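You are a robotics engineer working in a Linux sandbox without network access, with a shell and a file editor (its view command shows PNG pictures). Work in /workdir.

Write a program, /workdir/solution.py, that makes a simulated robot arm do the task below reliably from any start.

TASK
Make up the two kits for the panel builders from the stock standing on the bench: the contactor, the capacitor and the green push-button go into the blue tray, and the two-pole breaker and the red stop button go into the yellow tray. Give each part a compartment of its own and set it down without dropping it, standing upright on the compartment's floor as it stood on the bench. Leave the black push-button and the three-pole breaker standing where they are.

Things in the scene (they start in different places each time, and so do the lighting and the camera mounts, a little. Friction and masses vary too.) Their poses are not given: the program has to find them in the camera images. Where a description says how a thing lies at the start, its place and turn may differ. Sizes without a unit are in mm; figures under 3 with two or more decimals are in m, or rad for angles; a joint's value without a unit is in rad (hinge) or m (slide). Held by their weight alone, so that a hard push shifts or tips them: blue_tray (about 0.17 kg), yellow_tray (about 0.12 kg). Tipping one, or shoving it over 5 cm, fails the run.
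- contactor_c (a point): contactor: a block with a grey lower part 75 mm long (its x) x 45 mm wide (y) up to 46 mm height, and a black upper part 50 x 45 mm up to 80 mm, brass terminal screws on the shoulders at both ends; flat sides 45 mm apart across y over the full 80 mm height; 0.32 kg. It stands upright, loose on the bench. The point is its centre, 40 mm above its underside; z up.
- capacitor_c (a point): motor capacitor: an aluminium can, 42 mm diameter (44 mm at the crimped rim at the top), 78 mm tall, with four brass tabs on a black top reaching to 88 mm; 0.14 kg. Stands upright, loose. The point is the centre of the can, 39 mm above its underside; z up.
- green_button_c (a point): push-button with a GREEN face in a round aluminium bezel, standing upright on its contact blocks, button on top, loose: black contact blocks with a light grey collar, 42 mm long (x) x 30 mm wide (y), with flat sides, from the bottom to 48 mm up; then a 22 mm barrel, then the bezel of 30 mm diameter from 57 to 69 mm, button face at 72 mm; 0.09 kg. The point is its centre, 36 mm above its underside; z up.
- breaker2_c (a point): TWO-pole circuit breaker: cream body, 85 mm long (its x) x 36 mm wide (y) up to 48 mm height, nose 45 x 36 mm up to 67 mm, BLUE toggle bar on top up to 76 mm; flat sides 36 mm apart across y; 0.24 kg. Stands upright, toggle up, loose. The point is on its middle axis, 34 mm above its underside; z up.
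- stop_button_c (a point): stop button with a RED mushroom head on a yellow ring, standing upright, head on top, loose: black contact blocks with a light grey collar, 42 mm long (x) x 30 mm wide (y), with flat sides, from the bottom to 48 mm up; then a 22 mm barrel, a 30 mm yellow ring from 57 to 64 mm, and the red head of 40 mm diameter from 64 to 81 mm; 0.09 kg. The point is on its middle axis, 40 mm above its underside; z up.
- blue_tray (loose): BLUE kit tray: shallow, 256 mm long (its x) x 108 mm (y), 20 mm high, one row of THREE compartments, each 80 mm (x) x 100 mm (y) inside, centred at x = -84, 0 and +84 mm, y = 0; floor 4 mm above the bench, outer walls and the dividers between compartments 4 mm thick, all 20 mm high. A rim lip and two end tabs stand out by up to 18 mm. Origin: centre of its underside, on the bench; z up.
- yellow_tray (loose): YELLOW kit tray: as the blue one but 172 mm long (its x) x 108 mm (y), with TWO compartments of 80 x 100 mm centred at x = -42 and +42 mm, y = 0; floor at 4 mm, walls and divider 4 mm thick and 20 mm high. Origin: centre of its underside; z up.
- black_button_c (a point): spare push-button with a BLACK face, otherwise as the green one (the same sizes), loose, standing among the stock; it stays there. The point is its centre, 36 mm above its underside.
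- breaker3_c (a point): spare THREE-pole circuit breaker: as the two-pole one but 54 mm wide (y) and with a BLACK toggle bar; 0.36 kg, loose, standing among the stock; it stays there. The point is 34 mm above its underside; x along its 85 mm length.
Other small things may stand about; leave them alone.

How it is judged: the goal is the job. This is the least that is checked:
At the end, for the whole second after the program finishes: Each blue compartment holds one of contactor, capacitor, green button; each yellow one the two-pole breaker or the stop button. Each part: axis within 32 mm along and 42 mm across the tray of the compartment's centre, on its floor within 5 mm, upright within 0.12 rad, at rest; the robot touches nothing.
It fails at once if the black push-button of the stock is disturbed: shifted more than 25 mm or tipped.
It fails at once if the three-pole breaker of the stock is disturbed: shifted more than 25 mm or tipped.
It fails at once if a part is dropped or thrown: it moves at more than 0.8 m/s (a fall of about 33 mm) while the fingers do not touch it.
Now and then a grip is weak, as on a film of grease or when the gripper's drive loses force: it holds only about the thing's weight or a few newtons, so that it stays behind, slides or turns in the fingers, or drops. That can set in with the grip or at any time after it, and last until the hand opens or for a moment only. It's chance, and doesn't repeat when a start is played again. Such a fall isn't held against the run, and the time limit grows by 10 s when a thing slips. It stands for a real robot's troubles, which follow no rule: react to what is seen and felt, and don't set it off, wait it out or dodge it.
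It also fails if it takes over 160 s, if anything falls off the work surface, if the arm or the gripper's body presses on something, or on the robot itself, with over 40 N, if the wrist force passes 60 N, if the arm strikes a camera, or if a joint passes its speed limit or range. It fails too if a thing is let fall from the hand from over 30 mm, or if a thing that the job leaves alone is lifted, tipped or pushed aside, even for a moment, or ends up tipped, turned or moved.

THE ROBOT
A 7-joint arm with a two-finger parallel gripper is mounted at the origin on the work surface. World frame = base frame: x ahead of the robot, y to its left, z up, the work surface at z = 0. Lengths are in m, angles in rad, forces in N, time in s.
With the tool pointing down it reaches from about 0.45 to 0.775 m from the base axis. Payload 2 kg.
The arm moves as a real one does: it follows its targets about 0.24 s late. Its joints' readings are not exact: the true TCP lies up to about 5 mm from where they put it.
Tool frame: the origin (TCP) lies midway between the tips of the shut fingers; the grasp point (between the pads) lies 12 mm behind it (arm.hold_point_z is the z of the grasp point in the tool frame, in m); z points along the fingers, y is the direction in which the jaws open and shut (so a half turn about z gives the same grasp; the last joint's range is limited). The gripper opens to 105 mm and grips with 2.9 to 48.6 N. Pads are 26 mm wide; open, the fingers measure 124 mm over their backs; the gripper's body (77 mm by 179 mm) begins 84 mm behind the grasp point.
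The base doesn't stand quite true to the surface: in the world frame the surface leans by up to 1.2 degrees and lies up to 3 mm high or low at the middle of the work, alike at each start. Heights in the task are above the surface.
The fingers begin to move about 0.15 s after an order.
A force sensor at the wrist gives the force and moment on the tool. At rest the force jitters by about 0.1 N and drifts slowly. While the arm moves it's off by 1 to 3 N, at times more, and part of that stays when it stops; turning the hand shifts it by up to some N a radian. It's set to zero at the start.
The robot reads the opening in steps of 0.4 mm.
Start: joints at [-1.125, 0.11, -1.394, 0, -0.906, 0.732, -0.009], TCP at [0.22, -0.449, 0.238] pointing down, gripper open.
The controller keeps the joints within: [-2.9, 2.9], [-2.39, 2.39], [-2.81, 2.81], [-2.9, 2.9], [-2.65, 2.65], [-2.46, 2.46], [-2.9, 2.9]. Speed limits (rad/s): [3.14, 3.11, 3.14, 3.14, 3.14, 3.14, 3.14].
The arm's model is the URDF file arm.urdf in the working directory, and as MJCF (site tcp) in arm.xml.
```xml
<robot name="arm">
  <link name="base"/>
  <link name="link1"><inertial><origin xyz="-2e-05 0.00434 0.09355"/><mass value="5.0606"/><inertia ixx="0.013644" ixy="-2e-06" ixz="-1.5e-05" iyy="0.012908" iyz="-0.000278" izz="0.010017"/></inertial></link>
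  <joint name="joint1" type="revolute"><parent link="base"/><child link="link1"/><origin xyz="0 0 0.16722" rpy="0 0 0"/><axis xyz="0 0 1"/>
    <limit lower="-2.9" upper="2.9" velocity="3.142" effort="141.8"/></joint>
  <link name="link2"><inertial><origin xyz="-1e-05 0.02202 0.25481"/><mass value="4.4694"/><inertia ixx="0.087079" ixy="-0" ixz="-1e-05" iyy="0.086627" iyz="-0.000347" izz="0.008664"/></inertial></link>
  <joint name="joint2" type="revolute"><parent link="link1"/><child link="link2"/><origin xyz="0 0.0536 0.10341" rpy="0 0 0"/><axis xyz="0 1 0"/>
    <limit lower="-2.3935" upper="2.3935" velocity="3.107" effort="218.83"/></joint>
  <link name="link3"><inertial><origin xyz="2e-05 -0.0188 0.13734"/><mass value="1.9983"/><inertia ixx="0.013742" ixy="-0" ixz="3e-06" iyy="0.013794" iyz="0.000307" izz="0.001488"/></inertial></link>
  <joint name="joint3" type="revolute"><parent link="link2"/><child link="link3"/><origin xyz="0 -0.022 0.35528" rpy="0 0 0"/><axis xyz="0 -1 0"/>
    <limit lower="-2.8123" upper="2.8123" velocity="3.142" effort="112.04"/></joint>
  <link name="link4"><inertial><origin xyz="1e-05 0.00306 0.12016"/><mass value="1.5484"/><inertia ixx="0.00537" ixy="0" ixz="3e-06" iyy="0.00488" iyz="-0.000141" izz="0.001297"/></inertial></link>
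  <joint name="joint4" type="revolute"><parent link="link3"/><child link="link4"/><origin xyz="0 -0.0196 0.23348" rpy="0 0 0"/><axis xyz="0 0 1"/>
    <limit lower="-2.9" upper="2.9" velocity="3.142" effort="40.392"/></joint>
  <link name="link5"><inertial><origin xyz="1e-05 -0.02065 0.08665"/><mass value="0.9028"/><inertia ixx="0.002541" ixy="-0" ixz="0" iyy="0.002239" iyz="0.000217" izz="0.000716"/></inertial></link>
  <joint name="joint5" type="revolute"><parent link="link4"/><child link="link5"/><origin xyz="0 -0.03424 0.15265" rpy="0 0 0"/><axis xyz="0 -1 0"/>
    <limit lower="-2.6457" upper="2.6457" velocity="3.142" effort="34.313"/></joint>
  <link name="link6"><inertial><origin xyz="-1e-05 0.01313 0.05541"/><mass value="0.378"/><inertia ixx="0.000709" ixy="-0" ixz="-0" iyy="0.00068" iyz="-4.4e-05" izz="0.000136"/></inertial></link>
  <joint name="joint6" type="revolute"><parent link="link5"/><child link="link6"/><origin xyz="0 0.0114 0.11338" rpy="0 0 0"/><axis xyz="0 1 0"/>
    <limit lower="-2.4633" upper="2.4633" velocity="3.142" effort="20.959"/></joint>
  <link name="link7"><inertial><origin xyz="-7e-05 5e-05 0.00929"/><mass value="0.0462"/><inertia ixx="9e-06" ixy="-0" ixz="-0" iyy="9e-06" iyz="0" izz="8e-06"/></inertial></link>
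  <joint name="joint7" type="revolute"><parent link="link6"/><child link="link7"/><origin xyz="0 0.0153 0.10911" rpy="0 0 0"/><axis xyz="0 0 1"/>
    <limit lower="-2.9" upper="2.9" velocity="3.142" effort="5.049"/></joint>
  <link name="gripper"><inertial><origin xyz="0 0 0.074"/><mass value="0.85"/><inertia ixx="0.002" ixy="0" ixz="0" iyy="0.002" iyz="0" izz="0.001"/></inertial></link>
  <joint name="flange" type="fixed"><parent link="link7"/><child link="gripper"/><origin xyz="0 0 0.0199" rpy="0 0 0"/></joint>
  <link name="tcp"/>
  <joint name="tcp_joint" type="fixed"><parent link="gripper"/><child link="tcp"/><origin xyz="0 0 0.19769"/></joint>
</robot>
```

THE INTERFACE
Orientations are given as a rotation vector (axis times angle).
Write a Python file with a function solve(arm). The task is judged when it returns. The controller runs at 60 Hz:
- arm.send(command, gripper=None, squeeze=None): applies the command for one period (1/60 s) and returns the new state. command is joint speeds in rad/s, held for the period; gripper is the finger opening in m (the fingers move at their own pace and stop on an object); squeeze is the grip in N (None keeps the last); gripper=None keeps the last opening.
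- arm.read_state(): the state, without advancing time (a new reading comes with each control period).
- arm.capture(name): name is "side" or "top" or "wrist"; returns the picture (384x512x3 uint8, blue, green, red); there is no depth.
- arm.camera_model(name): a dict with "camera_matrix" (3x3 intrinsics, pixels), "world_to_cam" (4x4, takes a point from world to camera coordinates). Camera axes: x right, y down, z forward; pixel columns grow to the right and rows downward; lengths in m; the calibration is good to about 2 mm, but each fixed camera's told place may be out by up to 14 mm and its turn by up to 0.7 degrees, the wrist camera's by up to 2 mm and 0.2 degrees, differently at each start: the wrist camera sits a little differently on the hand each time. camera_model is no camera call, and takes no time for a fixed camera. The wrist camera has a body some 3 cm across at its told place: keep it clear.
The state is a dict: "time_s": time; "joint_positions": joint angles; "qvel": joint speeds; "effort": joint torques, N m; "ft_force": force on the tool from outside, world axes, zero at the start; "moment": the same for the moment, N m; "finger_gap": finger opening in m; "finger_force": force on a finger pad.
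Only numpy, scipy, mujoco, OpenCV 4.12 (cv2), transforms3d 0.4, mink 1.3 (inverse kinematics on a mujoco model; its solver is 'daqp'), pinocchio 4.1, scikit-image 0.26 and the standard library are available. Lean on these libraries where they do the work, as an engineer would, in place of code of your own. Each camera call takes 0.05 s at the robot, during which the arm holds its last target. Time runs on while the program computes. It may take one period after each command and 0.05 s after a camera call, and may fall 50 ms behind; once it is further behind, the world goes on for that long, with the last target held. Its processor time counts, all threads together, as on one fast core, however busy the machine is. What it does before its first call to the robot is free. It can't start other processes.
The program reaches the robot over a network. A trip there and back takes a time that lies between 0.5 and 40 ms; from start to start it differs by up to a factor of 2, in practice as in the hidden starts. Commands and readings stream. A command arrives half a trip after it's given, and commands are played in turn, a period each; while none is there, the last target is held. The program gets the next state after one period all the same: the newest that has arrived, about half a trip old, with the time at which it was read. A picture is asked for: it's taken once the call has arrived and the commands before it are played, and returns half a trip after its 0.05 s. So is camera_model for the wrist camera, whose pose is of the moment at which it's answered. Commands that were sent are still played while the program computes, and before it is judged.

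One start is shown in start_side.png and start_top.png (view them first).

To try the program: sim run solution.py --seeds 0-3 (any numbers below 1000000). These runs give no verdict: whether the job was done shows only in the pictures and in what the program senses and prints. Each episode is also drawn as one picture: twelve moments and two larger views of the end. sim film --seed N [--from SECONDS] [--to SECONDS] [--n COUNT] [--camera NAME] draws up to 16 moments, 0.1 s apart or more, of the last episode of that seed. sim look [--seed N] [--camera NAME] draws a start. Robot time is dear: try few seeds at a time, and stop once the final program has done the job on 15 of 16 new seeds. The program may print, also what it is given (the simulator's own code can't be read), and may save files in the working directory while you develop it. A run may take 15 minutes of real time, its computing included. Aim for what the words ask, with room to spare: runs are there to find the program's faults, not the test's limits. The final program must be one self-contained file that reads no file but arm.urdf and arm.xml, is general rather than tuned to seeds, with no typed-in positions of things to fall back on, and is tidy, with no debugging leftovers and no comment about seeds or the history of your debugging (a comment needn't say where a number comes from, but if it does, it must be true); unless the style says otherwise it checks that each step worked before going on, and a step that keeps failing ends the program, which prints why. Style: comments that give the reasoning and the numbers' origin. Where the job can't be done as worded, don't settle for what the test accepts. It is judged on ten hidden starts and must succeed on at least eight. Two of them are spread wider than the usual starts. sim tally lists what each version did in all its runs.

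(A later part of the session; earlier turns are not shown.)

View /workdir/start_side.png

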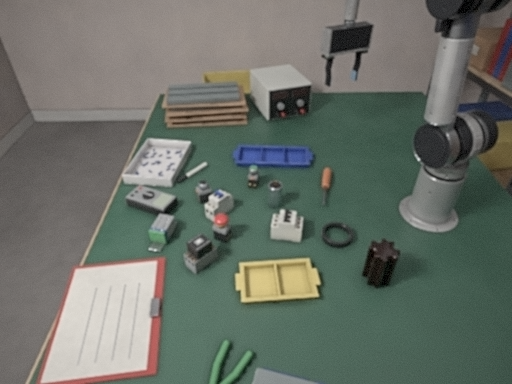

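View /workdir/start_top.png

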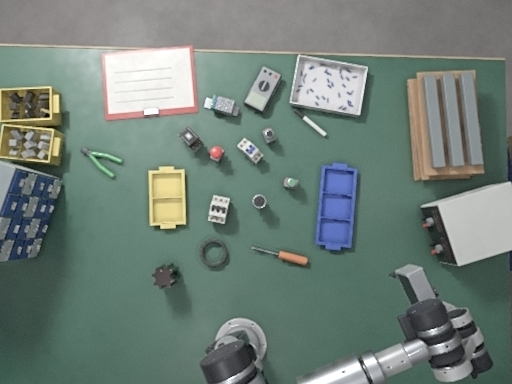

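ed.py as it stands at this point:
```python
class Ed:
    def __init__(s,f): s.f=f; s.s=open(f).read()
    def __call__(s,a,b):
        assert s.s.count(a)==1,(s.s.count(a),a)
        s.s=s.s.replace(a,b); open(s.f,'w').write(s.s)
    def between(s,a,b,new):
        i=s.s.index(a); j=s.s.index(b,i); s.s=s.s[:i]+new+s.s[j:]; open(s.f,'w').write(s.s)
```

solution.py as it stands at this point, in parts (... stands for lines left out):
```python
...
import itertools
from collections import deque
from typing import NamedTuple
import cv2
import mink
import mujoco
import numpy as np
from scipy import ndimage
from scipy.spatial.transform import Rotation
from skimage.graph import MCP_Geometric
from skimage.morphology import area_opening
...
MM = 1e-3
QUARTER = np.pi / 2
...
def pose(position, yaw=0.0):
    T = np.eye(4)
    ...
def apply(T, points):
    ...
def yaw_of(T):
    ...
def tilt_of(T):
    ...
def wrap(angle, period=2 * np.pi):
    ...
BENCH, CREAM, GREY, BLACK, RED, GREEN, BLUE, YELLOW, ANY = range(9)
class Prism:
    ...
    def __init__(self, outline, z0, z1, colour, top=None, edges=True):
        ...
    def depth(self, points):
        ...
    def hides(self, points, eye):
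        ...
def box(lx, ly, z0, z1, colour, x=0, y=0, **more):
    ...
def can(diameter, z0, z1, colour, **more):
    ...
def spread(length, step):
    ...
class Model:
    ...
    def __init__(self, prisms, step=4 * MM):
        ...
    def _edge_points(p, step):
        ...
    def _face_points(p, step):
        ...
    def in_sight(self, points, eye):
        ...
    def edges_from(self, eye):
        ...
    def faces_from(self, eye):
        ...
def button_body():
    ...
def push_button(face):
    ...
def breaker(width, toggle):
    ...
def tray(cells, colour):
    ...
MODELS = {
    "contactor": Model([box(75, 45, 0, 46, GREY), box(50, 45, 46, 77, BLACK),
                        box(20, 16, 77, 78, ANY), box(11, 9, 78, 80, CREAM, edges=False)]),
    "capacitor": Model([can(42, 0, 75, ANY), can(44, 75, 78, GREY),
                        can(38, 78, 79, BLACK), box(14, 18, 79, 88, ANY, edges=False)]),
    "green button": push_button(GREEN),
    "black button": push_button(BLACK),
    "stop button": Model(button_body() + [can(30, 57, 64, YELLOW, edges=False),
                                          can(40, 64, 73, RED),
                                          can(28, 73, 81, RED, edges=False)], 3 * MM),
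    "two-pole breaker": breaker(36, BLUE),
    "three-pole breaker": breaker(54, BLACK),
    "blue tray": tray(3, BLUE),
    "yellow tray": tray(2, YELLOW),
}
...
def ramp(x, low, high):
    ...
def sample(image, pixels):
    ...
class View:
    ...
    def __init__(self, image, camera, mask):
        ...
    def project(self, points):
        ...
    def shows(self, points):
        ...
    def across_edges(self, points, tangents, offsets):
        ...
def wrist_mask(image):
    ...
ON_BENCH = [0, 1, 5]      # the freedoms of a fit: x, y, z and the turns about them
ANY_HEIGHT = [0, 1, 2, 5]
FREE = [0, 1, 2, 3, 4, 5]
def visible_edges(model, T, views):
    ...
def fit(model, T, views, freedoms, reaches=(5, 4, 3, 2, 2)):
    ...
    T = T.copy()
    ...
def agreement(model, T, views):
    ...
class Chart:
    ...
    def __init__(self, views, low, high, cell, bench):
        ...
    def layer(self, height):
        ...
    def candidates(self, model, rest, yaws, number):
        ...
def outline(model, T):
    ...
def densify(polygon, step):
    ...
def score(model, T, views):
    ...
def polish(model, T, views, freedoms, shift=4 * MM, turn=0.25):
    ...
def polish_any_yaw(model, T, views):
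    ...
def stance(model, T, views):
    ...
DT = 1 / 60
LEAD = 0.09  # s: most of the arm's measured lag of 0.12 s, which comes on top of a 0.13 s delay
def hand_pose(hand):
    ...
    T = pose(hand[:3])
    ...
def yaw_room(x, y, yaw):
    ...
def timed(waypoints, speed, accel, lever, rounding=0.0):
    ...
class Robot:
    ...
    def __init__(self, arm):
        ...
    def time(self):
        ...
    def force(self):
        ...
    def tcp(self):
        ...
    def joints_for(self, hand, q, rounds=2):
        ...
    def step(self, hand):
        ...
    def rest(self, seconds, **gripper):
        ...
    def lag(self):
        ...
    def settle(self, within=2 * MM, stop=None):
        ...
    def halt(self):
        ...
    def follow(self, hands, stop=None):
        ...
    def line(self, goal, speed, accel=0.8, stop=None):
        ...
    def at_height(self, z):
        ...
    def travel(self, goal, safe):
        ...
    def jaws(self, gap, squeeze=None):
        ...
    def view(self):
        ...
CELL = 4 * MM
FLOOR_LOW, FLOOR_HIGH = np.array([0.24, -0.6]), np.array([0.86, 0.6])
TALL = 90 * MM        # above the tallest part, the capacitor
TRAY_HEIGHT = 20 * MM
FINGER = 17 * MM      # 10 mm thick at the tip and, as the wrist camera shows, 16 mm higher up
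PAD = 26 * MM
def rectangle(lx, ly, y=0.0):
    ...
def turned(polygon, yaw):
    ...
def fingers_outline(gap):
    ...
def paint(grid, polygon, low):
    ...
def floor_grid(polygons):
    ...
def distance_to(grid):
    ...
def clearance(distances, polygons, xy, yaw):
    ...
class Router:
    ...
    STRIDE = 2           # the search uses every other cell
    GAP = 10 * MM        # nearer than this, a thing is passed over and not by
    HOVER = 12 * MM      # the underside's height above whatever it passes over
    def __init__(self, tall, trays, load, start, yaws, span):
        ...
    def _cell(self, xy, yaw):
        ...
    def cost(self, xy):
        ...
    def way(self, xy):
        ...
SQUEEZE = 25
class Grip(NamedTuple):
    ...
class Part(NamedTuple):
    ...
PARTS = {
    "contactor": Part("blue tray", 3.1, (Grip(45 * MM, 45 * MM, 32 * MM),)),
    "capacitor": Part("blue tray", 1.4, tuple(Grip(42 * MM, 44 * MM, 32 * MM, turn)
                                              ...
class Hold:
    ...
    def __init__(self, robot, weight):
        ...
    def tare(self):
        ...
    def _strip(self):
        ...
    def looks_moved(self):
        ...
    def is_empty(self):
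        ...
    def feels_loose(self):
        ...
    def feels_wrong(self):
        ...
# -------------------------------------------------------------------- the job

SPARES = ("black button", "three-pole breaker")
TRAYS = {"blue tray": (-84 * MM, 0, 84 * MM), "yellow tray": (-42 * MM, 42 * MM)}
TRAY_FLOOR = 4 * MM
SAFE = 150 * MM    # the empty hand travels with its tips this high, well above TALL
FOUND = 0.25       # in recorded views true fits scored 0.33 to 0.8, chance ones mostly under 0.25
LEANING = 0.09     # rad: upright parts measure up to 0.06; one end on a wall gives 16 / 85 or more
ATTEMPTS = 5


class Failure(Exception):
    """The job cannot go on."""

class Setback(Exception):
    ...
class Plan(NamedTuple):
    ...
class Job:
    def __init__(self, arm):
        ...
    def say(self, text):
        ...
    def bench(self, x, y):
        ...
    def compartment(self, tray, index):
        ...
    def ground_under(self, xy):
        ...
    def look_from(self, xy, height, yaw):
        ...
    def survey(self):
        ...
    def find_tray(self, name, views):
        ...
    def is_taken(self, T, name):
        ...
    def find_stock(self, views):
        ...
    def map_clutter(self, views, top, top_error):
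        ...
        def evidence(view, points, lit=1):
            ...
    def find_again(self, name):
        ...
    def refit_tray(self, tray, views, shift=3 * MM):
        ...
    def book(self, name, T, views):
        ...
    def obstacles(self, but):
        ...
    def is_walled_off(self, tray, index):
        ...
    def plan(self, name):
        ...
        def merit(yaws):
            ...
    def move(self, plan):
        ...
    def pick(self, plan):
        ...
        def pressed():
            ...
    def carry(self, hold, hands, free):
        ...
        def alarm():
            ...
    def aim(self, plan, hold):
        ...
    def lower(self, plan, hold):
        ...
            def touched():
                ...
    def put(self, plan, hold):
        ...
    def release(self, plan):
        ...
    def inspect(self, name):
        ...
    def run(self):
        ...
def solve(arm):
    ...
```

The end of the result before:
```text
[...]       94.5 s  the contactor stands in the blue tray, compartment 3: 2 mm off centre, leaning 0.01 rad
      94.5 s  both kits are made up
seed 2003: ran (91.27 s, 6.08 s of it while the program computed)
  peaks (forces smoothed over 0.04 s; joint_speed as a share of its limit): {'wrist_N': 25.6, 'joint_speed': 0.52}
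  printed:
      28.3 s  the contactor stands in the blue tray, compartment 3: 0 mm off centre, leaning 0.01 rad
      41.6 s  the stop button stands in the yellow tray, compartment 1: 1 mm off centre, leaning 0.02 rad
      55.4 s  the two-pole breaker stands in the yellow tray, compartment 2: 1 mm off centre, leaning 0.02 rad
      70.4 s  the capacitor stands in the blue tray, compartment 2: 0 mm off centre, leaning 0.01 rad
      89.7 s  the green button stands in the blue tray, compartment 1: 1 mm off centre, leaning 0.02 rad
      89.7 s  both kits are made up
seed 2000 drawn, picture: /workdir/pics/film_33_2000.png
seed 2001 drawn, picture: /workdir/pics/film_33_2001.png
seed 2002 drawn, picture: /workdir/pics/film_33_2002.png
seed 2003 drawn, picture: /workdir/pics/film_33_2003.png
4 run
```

```bash
cd /workdir; sim run solution.py --seeds 2004-2009 | grep -v "drawn\|printed"
```

```text
seed 2004: ran (107.68 s, 7.06 s of it while the program computed)
  peaks (forces smoothed over 0.04 s; joint_speed as a share of its limit): {'wrist_N': 23.78, 'joint_speed': 0.66}
      22.5 s  the green button: it did not come up with the hand
      39.3 s  the green button stands in the blue tray, compartment 1: 1 mm off centre, leaning 0.04 rad
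      54.2 s  the stop button stands in the yellow tray, compartment 2: 3 mm off centre, leaning 0.01 rad
      70.7 s  the capacitor stands in the blue tray, compartment 3: 1 mm off centre, leaning 0.01 rad
      89.2 s  the contactor stands in the blue tray, compartment 2: 2 mm off centre, leaning 0.01 rad
     106.2 s  the two-pole breaker stands in the yellow tray, compartment 1: 1 mm off centre, leaning 0.02 rad
     106.2 s  both kits are made up
seed 2005: ran (114.12 s, 7.92 s of it while the program computed)
  peaks (forces smoothed over 0.04 s; joint_speed as a share of its limit): {'wrist_N': 21.29, 'joint_speed': 0.72}
      29.0 s  the capacitor stands in the blue tray, compartment 3: 2 mm off centre, leaning 0.01 rad
      43.7 s  the stop button stands in the yellow tray, compartment 2: 2 mm off centre, leaning 0.01 rad
      59.7 s  the green button stands in the blue tray, compartment 2: 1 mm off centre, leaning 0.02 rad
      68.3 s  the two-pole breaker: it slipped on the way
      87.1 s  the two-pole breaker stands in the yellow tray, compartment 1: 2 mm off centre, leaning 0.02 rad
      94.3 s  the contactor: it did not come up with the hand
     112.6 s  the contactor stands in the blue tray, compartment 1: 2 mm off centre, leaning 0.01 rad
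     112.6 s  both kits are made up
seed 2006: ran (91.12 s, 6.38 s of it while the program computed)
  peaks (forces smoothed over 0.04 s; joint_speed as a share of its limit): {'wrist_N': 17.93, 'joint_speed': 0.65}
      28.5 s  the capacitor stands in the blue tray, compartment 1: 4 mm off centre, leaning 0.01 rad
      42.4 s  the two-pole breaker stands in the yellow tray, compartment 2: 3 mm off centre, leaning 0.02 rad
      57.7 s  the green button stands in the blue tray, compartment 3: 1 mm off centre, leaning 0.06 rad
      73.8 s  the stop button stands in the yellow tray, compartment 1: 1 mm off centre, leaning 0.01 rad
      89.6 s  the contactor stands in the blue tray, compartment 2: 3 mm off centre, leaning 0.01 rad
      89.6 s  both kits are made up
seed 2007: ran (97.21 s, 6.6 s of it while the program computed)
  peaks (forces smoothed over 0.04 s; joint_speed as a share of its limit): {'wrist_N': 17.81, 'joint_speed': 0.58}
      29.7 s  the two-pole breaker stands in the yellow tray, compartment 1: 2 mm off centre, leaning 0.03 rad
      45.3 s  the green button stands in the blue tray, compartment 3: 2 mm off centre, leaning 0.04 rad
      60.9 s  the capacitor stands in the blue tray, compartment 2: 1 mm off centre, leaning 0.01 rad
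      77.3 s  the stop button stands in the yellow tray, compartment 2: 2 mm off centre, leaning 0.01 rad
      95.7 s  the contactor stands in the blue tray, compartment 1: 2 mm off centre, leaning 0.01 rad
      95.7 s  both kits are made up
seed 2008: ran (104.92 s, 5.82 s of it while the program computed)
  peaks (forces smoothed over 0.04 s; joint_speed as a share of its limit): {'wrist_N': 15.41, 'joint_speed': 0.74}
      30.8 s  the stop button stands in the yellow tray, compartment 1: 6 mm off centre, leaning 0.03 rad
      46.4 s  the capacitor stands in the blue tray, compartment 3: 1 mm off centre, leaning 0.01 rad
      64.4 s  the two-pole breaker stands in the yellow tray, compartment 2: 1 mm off centre, leaning 0.02 rad
      82.7 s  the contactor stands in the blue tray, compartment 1: 1 mm off centre, leaning 0.01 rad
     103.3 s  the green button stands in the blue tray, compartment 2: 3 mm off centre, leaning 0.08 rad
     103.3 s  both kits are made up
seed 2009: ran (94.1 s, 5.81 s of it while the program computed)
  peaks (forces smoothed over 0.04 s; joint_speed as a share of its limit): {'wrist_N': 19.86, 'joint_speed': 0.59}
      28.7 s  the green button stands in the blue tray, compartment 2: 5 mm off centre, leaning 0.04 rad
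      44.5 s  the stop button stands in the yellow tray, compartment 1: 2 mm off centre, leaning 0.01 rad
      60.6 s  the capacitor stands in the blue tray, compartment 3: 1 mm off centre, leaning 0.01 rad
      76.7 s  the contactor stands in the blue tray, compartment 1: 1 mm off centre, leaning 0.01 rad
      92.6 s  the two-pole breaker stands in the yellow tray, compartment 2: 2 mm off centre, leaning 0.01 rad
      92.6 s  both kits are made up
6 run
```

```bash
cd /workdir; cat > t11.py <<'E'
import cv2,numpy as np,glob,sys,subprocess
out=[]
for s in sys.argv[1:]:
    f=sorted(glob.glob(f'pics/film_*_{s}.png'),key=lambda x:int(x.split('_')[1]))[-1]; im=cv2.imread(f)
    end=cv2.resize(im[675:,600:],(512,384),interpolation=cv2.INTER_AREA)
    st=cv2.imread(subprocess.run(['sim','look','--seed',s,'--camera','top'],capture_output=True,text=True).stdout.split()[-1])
    c=lambda a:cv2.resize(a[90:300,80:420],None,fx=1.13,fy=1.13,interpolation=cv2.INTER_CUBIC)
    out.append(cv2.putText(np.hstack([c(st),c(end)]),s,(5,230),0,.7,(0,255,255),2))
cv2.imwrite('m.png',np.vstack([np.hstack(out[i:i+2]) for i in range(0,len(out),2)]))
E
python t11.py $(seq 2000 2009)
```

View /workdir/m.png

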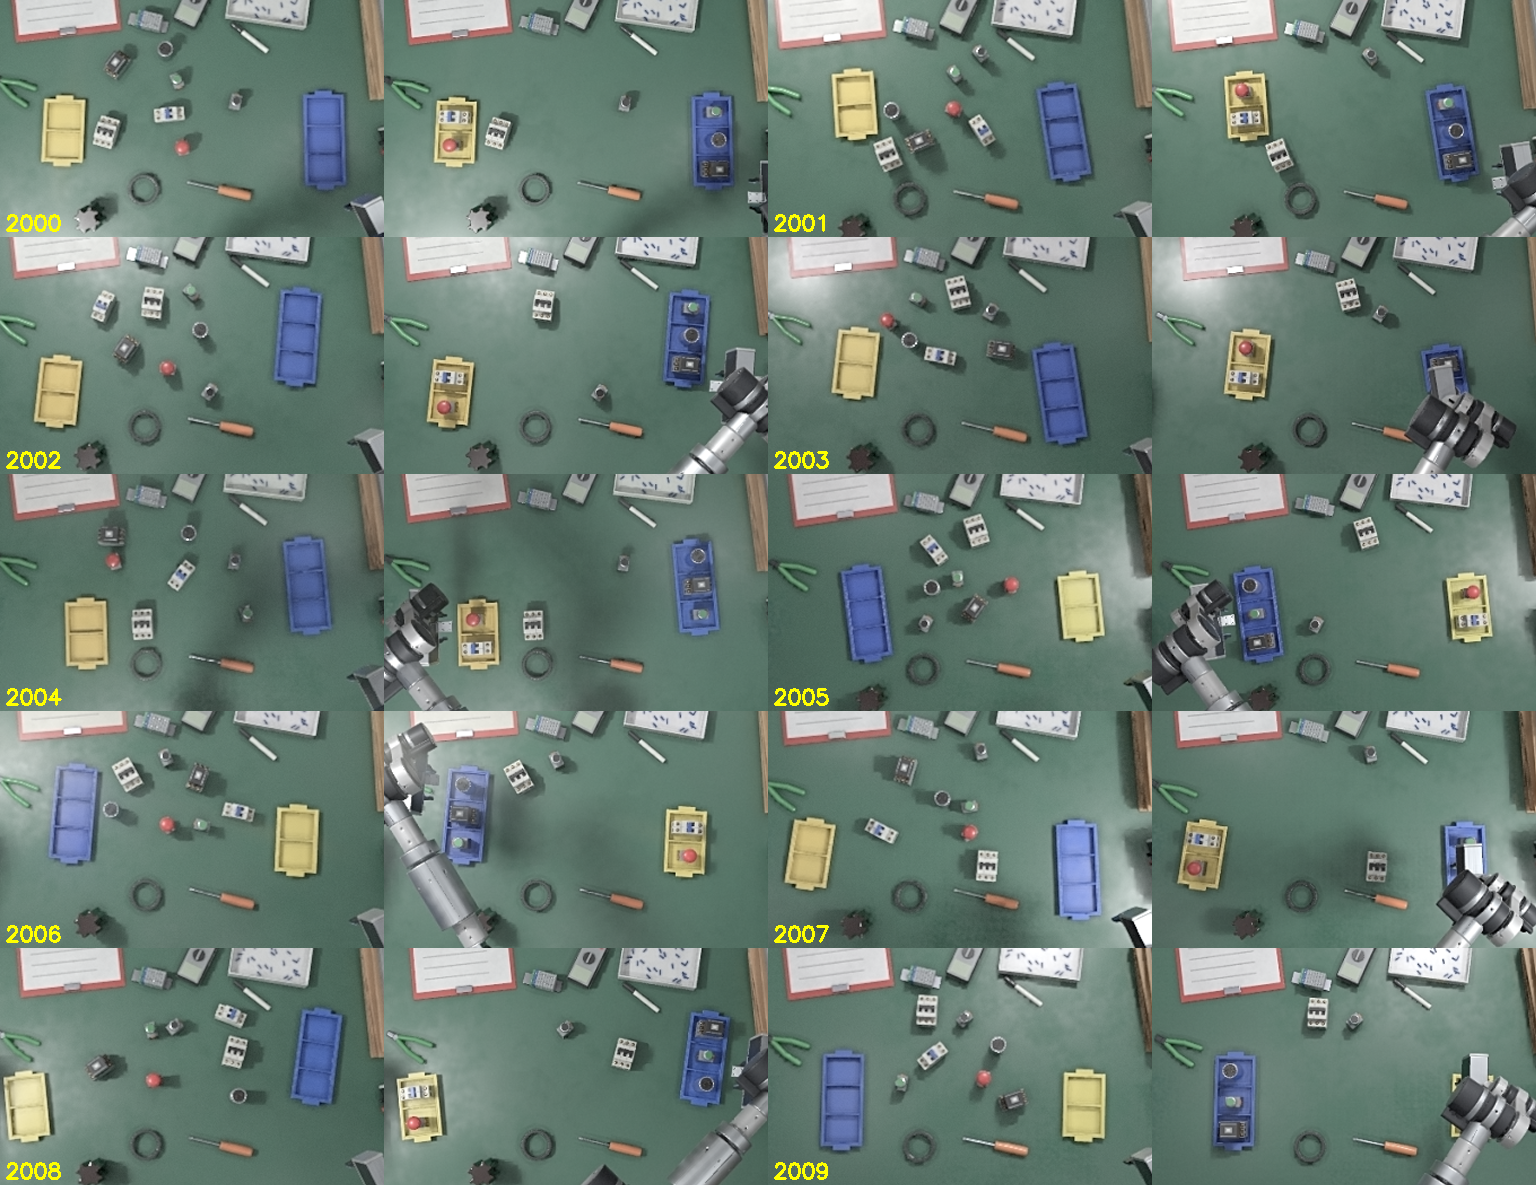

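```bash
cd /workdir; sim film --seed 2008 --from 85 --to 103 --n 16 --camera wrist
```

```text
picture: /workdir/pics/part_0_2008.png
```

View /workdir/pics/part_0_2008.png

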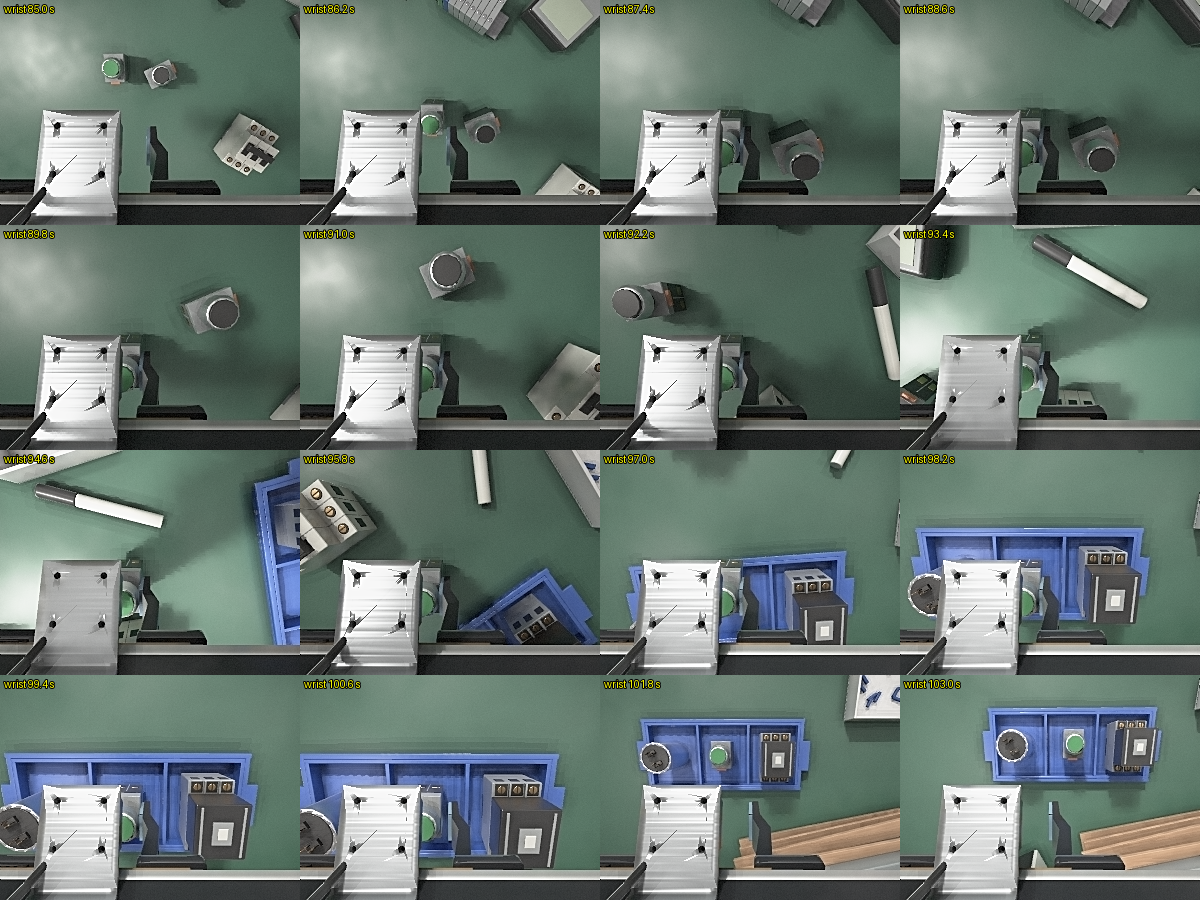

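```bash
cd /workdir; cp solution.py devfiles/before.py; sed -n 940,941p solution.py; python - <<'E'
from ed import Ed
s=Ed('solution.py')
s("upright parts measure up to 0.06;","upright parts measured up to 0.08;")
L=s.s.split('\n'); L=[l for l in L]
import textwrap
i=next(i for i,l in enumerate(L) if len(l)>100)
if L[i].startswith('#'):
    a=i
    while L[a-1].startswith('#'): a-=1
    b=i
    while L[b+1].startswith('#'): b+=1
    L[a:b+1]=textwrap.wrap(' '.join(l[2:] for l in L[a:b+1]),100,initial_indent='# ',subsequent_indent='# ')
open('solution.py','w').write('\n'.join(L))
import ast; print('same code:',ast.dump(ast.parse(open('solution.py').read()))==ast.dump(ast.parse(open('devfiles/before.py').read())))
E
diff devfiles/before.py solution.py; sim run solution.py --seeds 2010-2015 | grep -v "drawn\|printed"; python t11.py $(seq 2010 2015)
```

View /workdir/m.png

```text
        # From this height a view has about 0.18 m by 0.6 m clear of the hand at the parts' tops, so these
        # rows overlap and every place is seen from several sides.
same code: True
871c871
< LEANING = 0.09     # rad: upright parts measure up to 0.06; one end on a wall gives 16 / 85 or more
---
> LEANING = 0.09     # rad: upright parts measured up to 0.08; one end on a wall gives 16 / 85 or more
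seed 2010: ran (115.25 s, 7.79 s of it while the program computed)
  peaks (forces smoothed over 0.04 s; joint_speed as a share of its limit): {'wrist_N': 15.29, 'joint_speed': 0.62}
      21.7 s  the contactor: it did not come up with the hand
      32.2 s  the contactor: it did not come up with the hand
      48.1 s  the contactor stands in the blue tray, compartment 2: 1 mm off centre, leaning 0.01 rad
      63.9 s  the stop button stands in the yellow tray, compartment 2: 1 mm off centre, leaning 0.02 rad
      80.8 s  the capacitor stands in the blue tray, compartment 1: 1 mm off centre, leaning 0.05 rad
      95.8 s  the two-pole breaker stands in the yellow tray, compartment 1: 2 mm off centre, leaning 0.02 rad
     113.7 s  the green button stands in the blue tray, compartment 3: 0 mm off centre, leaning 0.03 rad
     113.7 s  both kits are made up
seed 2011: ran (104.55 s, 7.06 s of it while the program computed)
  peaks (forces smoothed over 0.04 s; joint_speed as a share of its limit): {'wrist_N': 20.17, 'joint_speed': 0.64}
      21.2 s  the two-pole breaker: it did not come up with the hand
      38.4 s  the two-pole breaker stands in the yellow tray, compartment 1: 2 mm off centre, leaning 0.01 rad
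      53.0 s  the green button stands in the blue tray, compartment 1: 2 mm off centre, leaning 0.01 rad
      68.2 s  the stop button stands in the yellow tray, compartment 2: 2 mm off centre, leaning 0.00 rad
      84.5 s  the contactor stands in the blue tray, compartment 2: 2 mm off centre, leaning 0.02 rad
     103.0 s  the capacitor stands in the blue tray, compartment 3: 2 mm off centre, leaning 0.02 rad
     103.0 s  both kits are made up
seed 2012: ran (122.5 s, 8.28 s of it while the program computed)
  peaks (forces smoothed over 0.04 s; joint_speed as a share of its limit): {'wrist_N': 12.44, 'joint_speed': 0.72}
      31.2 s  the capacitor stands in the blue tray, compartment 2: 2 mm off centre, leaning 0.00 rad
      39.2 s  the green button: it did not come up with the hand
      60.9 s  the green button stands in the blue tray, compartment 1: 1 mm off centre, leaning 0.03 rad
      77.0 s  the stop button stands in the yellow tray, compartment 1: 2 mm off centre, leaning 0.01 rad
      95.6 s  the contactor stands in the blue tray, compartment 3: 3 mm off centre, leaning 0.01 rad
     103.8 s  the two-pole breaker: it slipped on the way
     121.0 s  the two-pole breaker stands in the yellow tray, compartment 2: 2 mm off centre, leaning 0.01 rad
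     121.0 s  both kits are made up
seed 2013: ran (93.48 s, 5.58 s of it while the program computed)
  peaks (forces smoothed over 0.04 s; joint_speed as a share of its limit): {'wrist_N': 15.1, 'joint_speed': 0.47}
      29.6 s  the capacitor stands in the blue tray, compartment 3: 1 mm off centre, leaning 0.01 rad
      43.4 s  the green button stands in the blue tray, compartment 1: 0 mm off centre, leaning 0.02 rad
      59.5 s  the stop button stands in the yellow tray, compartment 2: 1 mm off centre, leaning 0.01 rad
      76.4 s  the two-pole breaker stands in the yellow tray, compartment 1: 1 mm off centre, leaning 0.02 rad
      92.0 s  the contactor stands in the blue tray, compartment 2: 2 mm off centre, leaning 0.01 rad
      92.0 s  both kits are made up
seed 2014: ran (95.58 s, 6.6 s of it while the program computed)
  peaks (forces smoothed over 0.04 s; joint_speed as a share of its limit): {'wrist_N': 17.9, 'joint_speed': 0.62}
      28.7 s  the capacitor stands in the blue tray, compartment 1: 1 mm off centre, leaning 0.01 rad
      44.7 s  the stop button stands in the yellow tray, compartment 1: 3 mm off centre, leaning 0.01 rad
      62.6 s  the two-pole breaker stands in the yellow tray, compartment 2: 2 mm off centre, leaning 0.01 rad
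      79.2 s  the green button stands in the blue tray, compartment 3: 1 mm off centre, leaning 0.03 rad
      94.0 s  the contactor stands in the blue tray, compartment 2: 2 mm off centre, leaning 0.02 rad
      94.0 s  both kits are made up
seed 2015: ran (94.14 s, 7.39 s of it while the program computed)
  peaks (forces smoothed over 0.04 s; joint_speed as a share of its limit): {'wrist_N': 25.04, 'joint_speed': 0.53}
      31.9 s  the stop button stands in the yellow tray, compartment 2: 2 mm off centre, leaning 0.01 rad
      45.9 s  the contactor stands in the blue tray, compartment 3: 0 mm off centre, leaning 0.01 rad
      60.9 s  the capacitor stands in the blue tray, compartment 2: 1 mm off centre, leaning 0.02 rad
      76.4 s  the green button stands in the blue tray, compartment 1: 1 mm off centre, leaning 0.01 rad
      92.6 s  the two-pole breaker stands in the yellow tray, compartment 1: 1 mm off centre, leaning 0.01 rad
      92.6 s  both kits are made up
6 run
```

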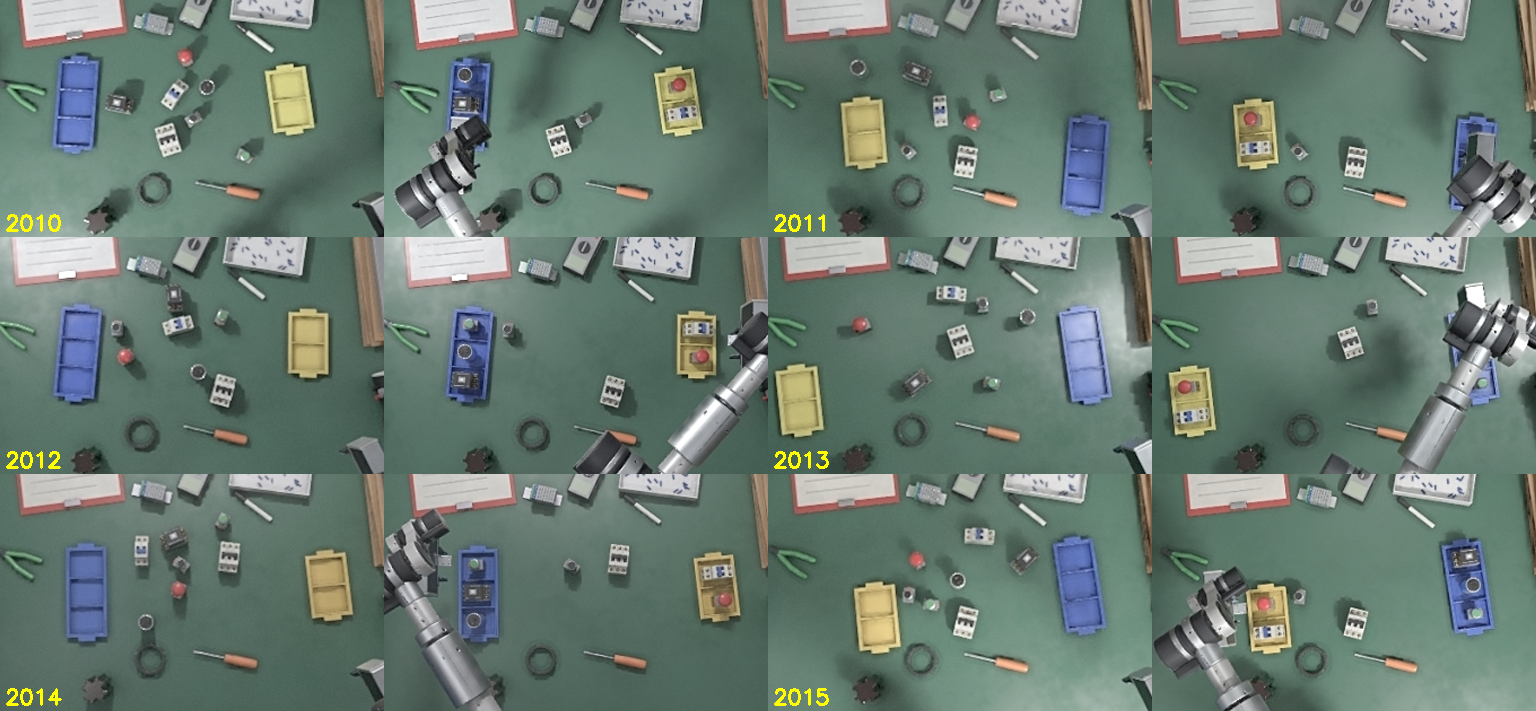

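```bash
cd /workdir; python -c "
import cv2,glob,numpy as np
L=[cv2.putText(cv2.imread(glob.glob(f'pics/film_*_{s}.png')[0])[675:925,:600].copy(),str(s),(5,240),0,.7,(0,255,255),2) for s in (2003,2007,2009,2010,2011,2013)]
cv2.imwrite('pics/ends.png',np.vstack([np.hstack(L[i:i+2]) for i in (0,2,4)]))"; sim tally | tail -30; mv p[0-9].py t[0-9]*.py ed.py vision.py motion.py task.py head.py harness.py inject*.py dev*.py *.sh m.png m2.png w_*.png data devfiles/; rm -rf __pycache__; ls
```

View /workdir/pics/ends.png

```text
versions 1-1: 1 runs
version 2, p1.py: 1 runs, on seeds 0; peak wrist force 1 N, highest fall 0 mm, largest shift of a thing to be left alone 0 mm
version 3, p2.py: 6 runs, on seeds 2,15,19,24-25,28; peak wrist force 2 N, highest fall 0 mm, largest shift of a thing to be left alone 0 mm
version 4, dev.py: 1 runs, on seeds 0; peak wrist force 18 N, highest fall 0 mm, largest shift of a thing to be left alone 0 mm
version 5, dev.py: 3 runs, on seeds 2,15,19; peak wrist force 15 N, highest fall 0 mm, largest shift of a thing to be left alone 0 mm
version 6, dev.py: 4 runs, on seeds 25,28,100-101; peak wrist force 17 N, highest fall 0 mm, largest shift of a thing to be left alone 0 mm
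version 7, dev_inject.py: 3 runs, on seeds 102-104; peak wrist force 22 N, highest fall 11 mm, largest shift of a thing to be left alone 0 mm
version 8, dev_inject.py: 3 runs, on seeds 105-107; peak wrist force 18 N, highest fall 19 mm, largest shift of a thing to be left alone 0 mm
version 9, dev_inject.py: 3 runs, on seeds 106,108-109; peak wrist force 24 N, highest fall 12 mm, largest shift of a thing to be left alone 0 mm
version 10, dev_inject2.py: 2 runs, on seeds 110-111; peak wrist force 25 N, highest fall 3 mm, largest shift of a thing to be left alone 0 mm
version 11, dev_inject2.py: 2 runs, on seeds 110-111; peak wrist force 23 N, highest fall 1 mm, largest shift of a thing to be left alone 0 mm
version 12, solution.py: 10 runs, on seeds 2000-2009; peak wrist force 26 N, highest fall 0 mm, largest shift of a thing to be left alone 0 mm
version 13, solution.py as it stands: 6 runs, on seeds 2010-2015; peak wrist force 25 N, highest fall 0 mm, largest shift of a thing to be left alone 0 mm
arm.urdf
arm.xml
devfiles
pics
res.pkl
solution.py
start_side.png
start_top.png
```

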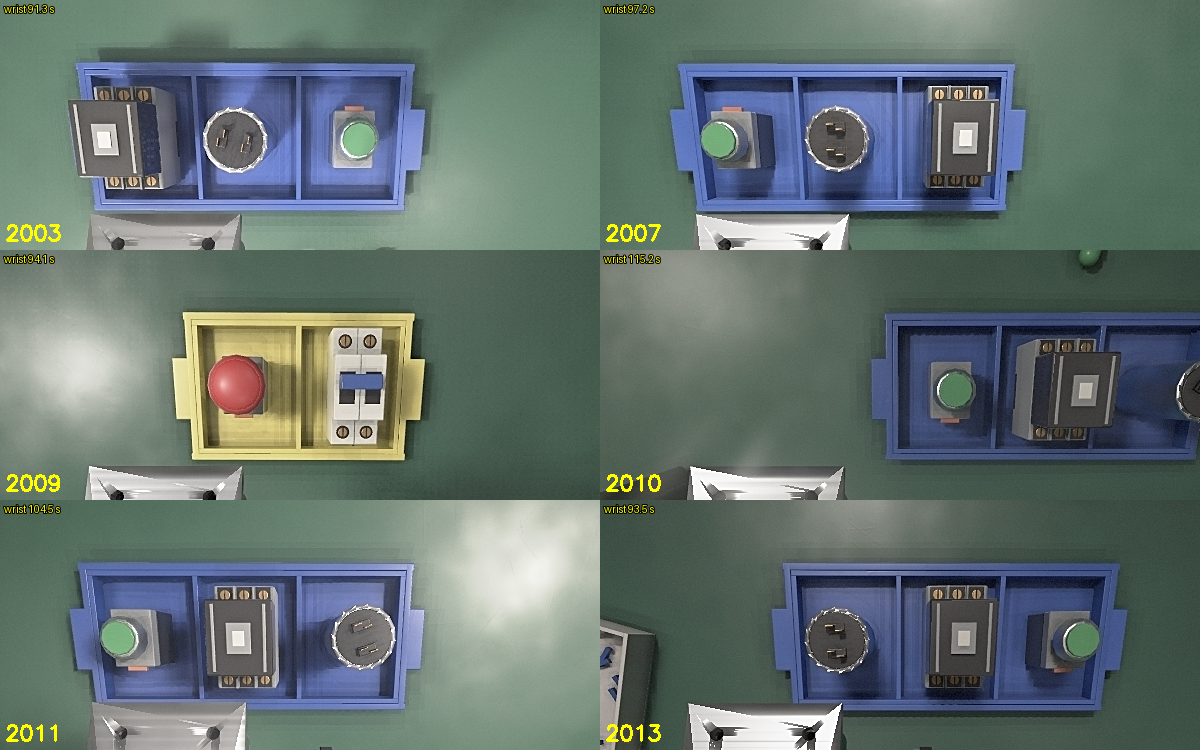

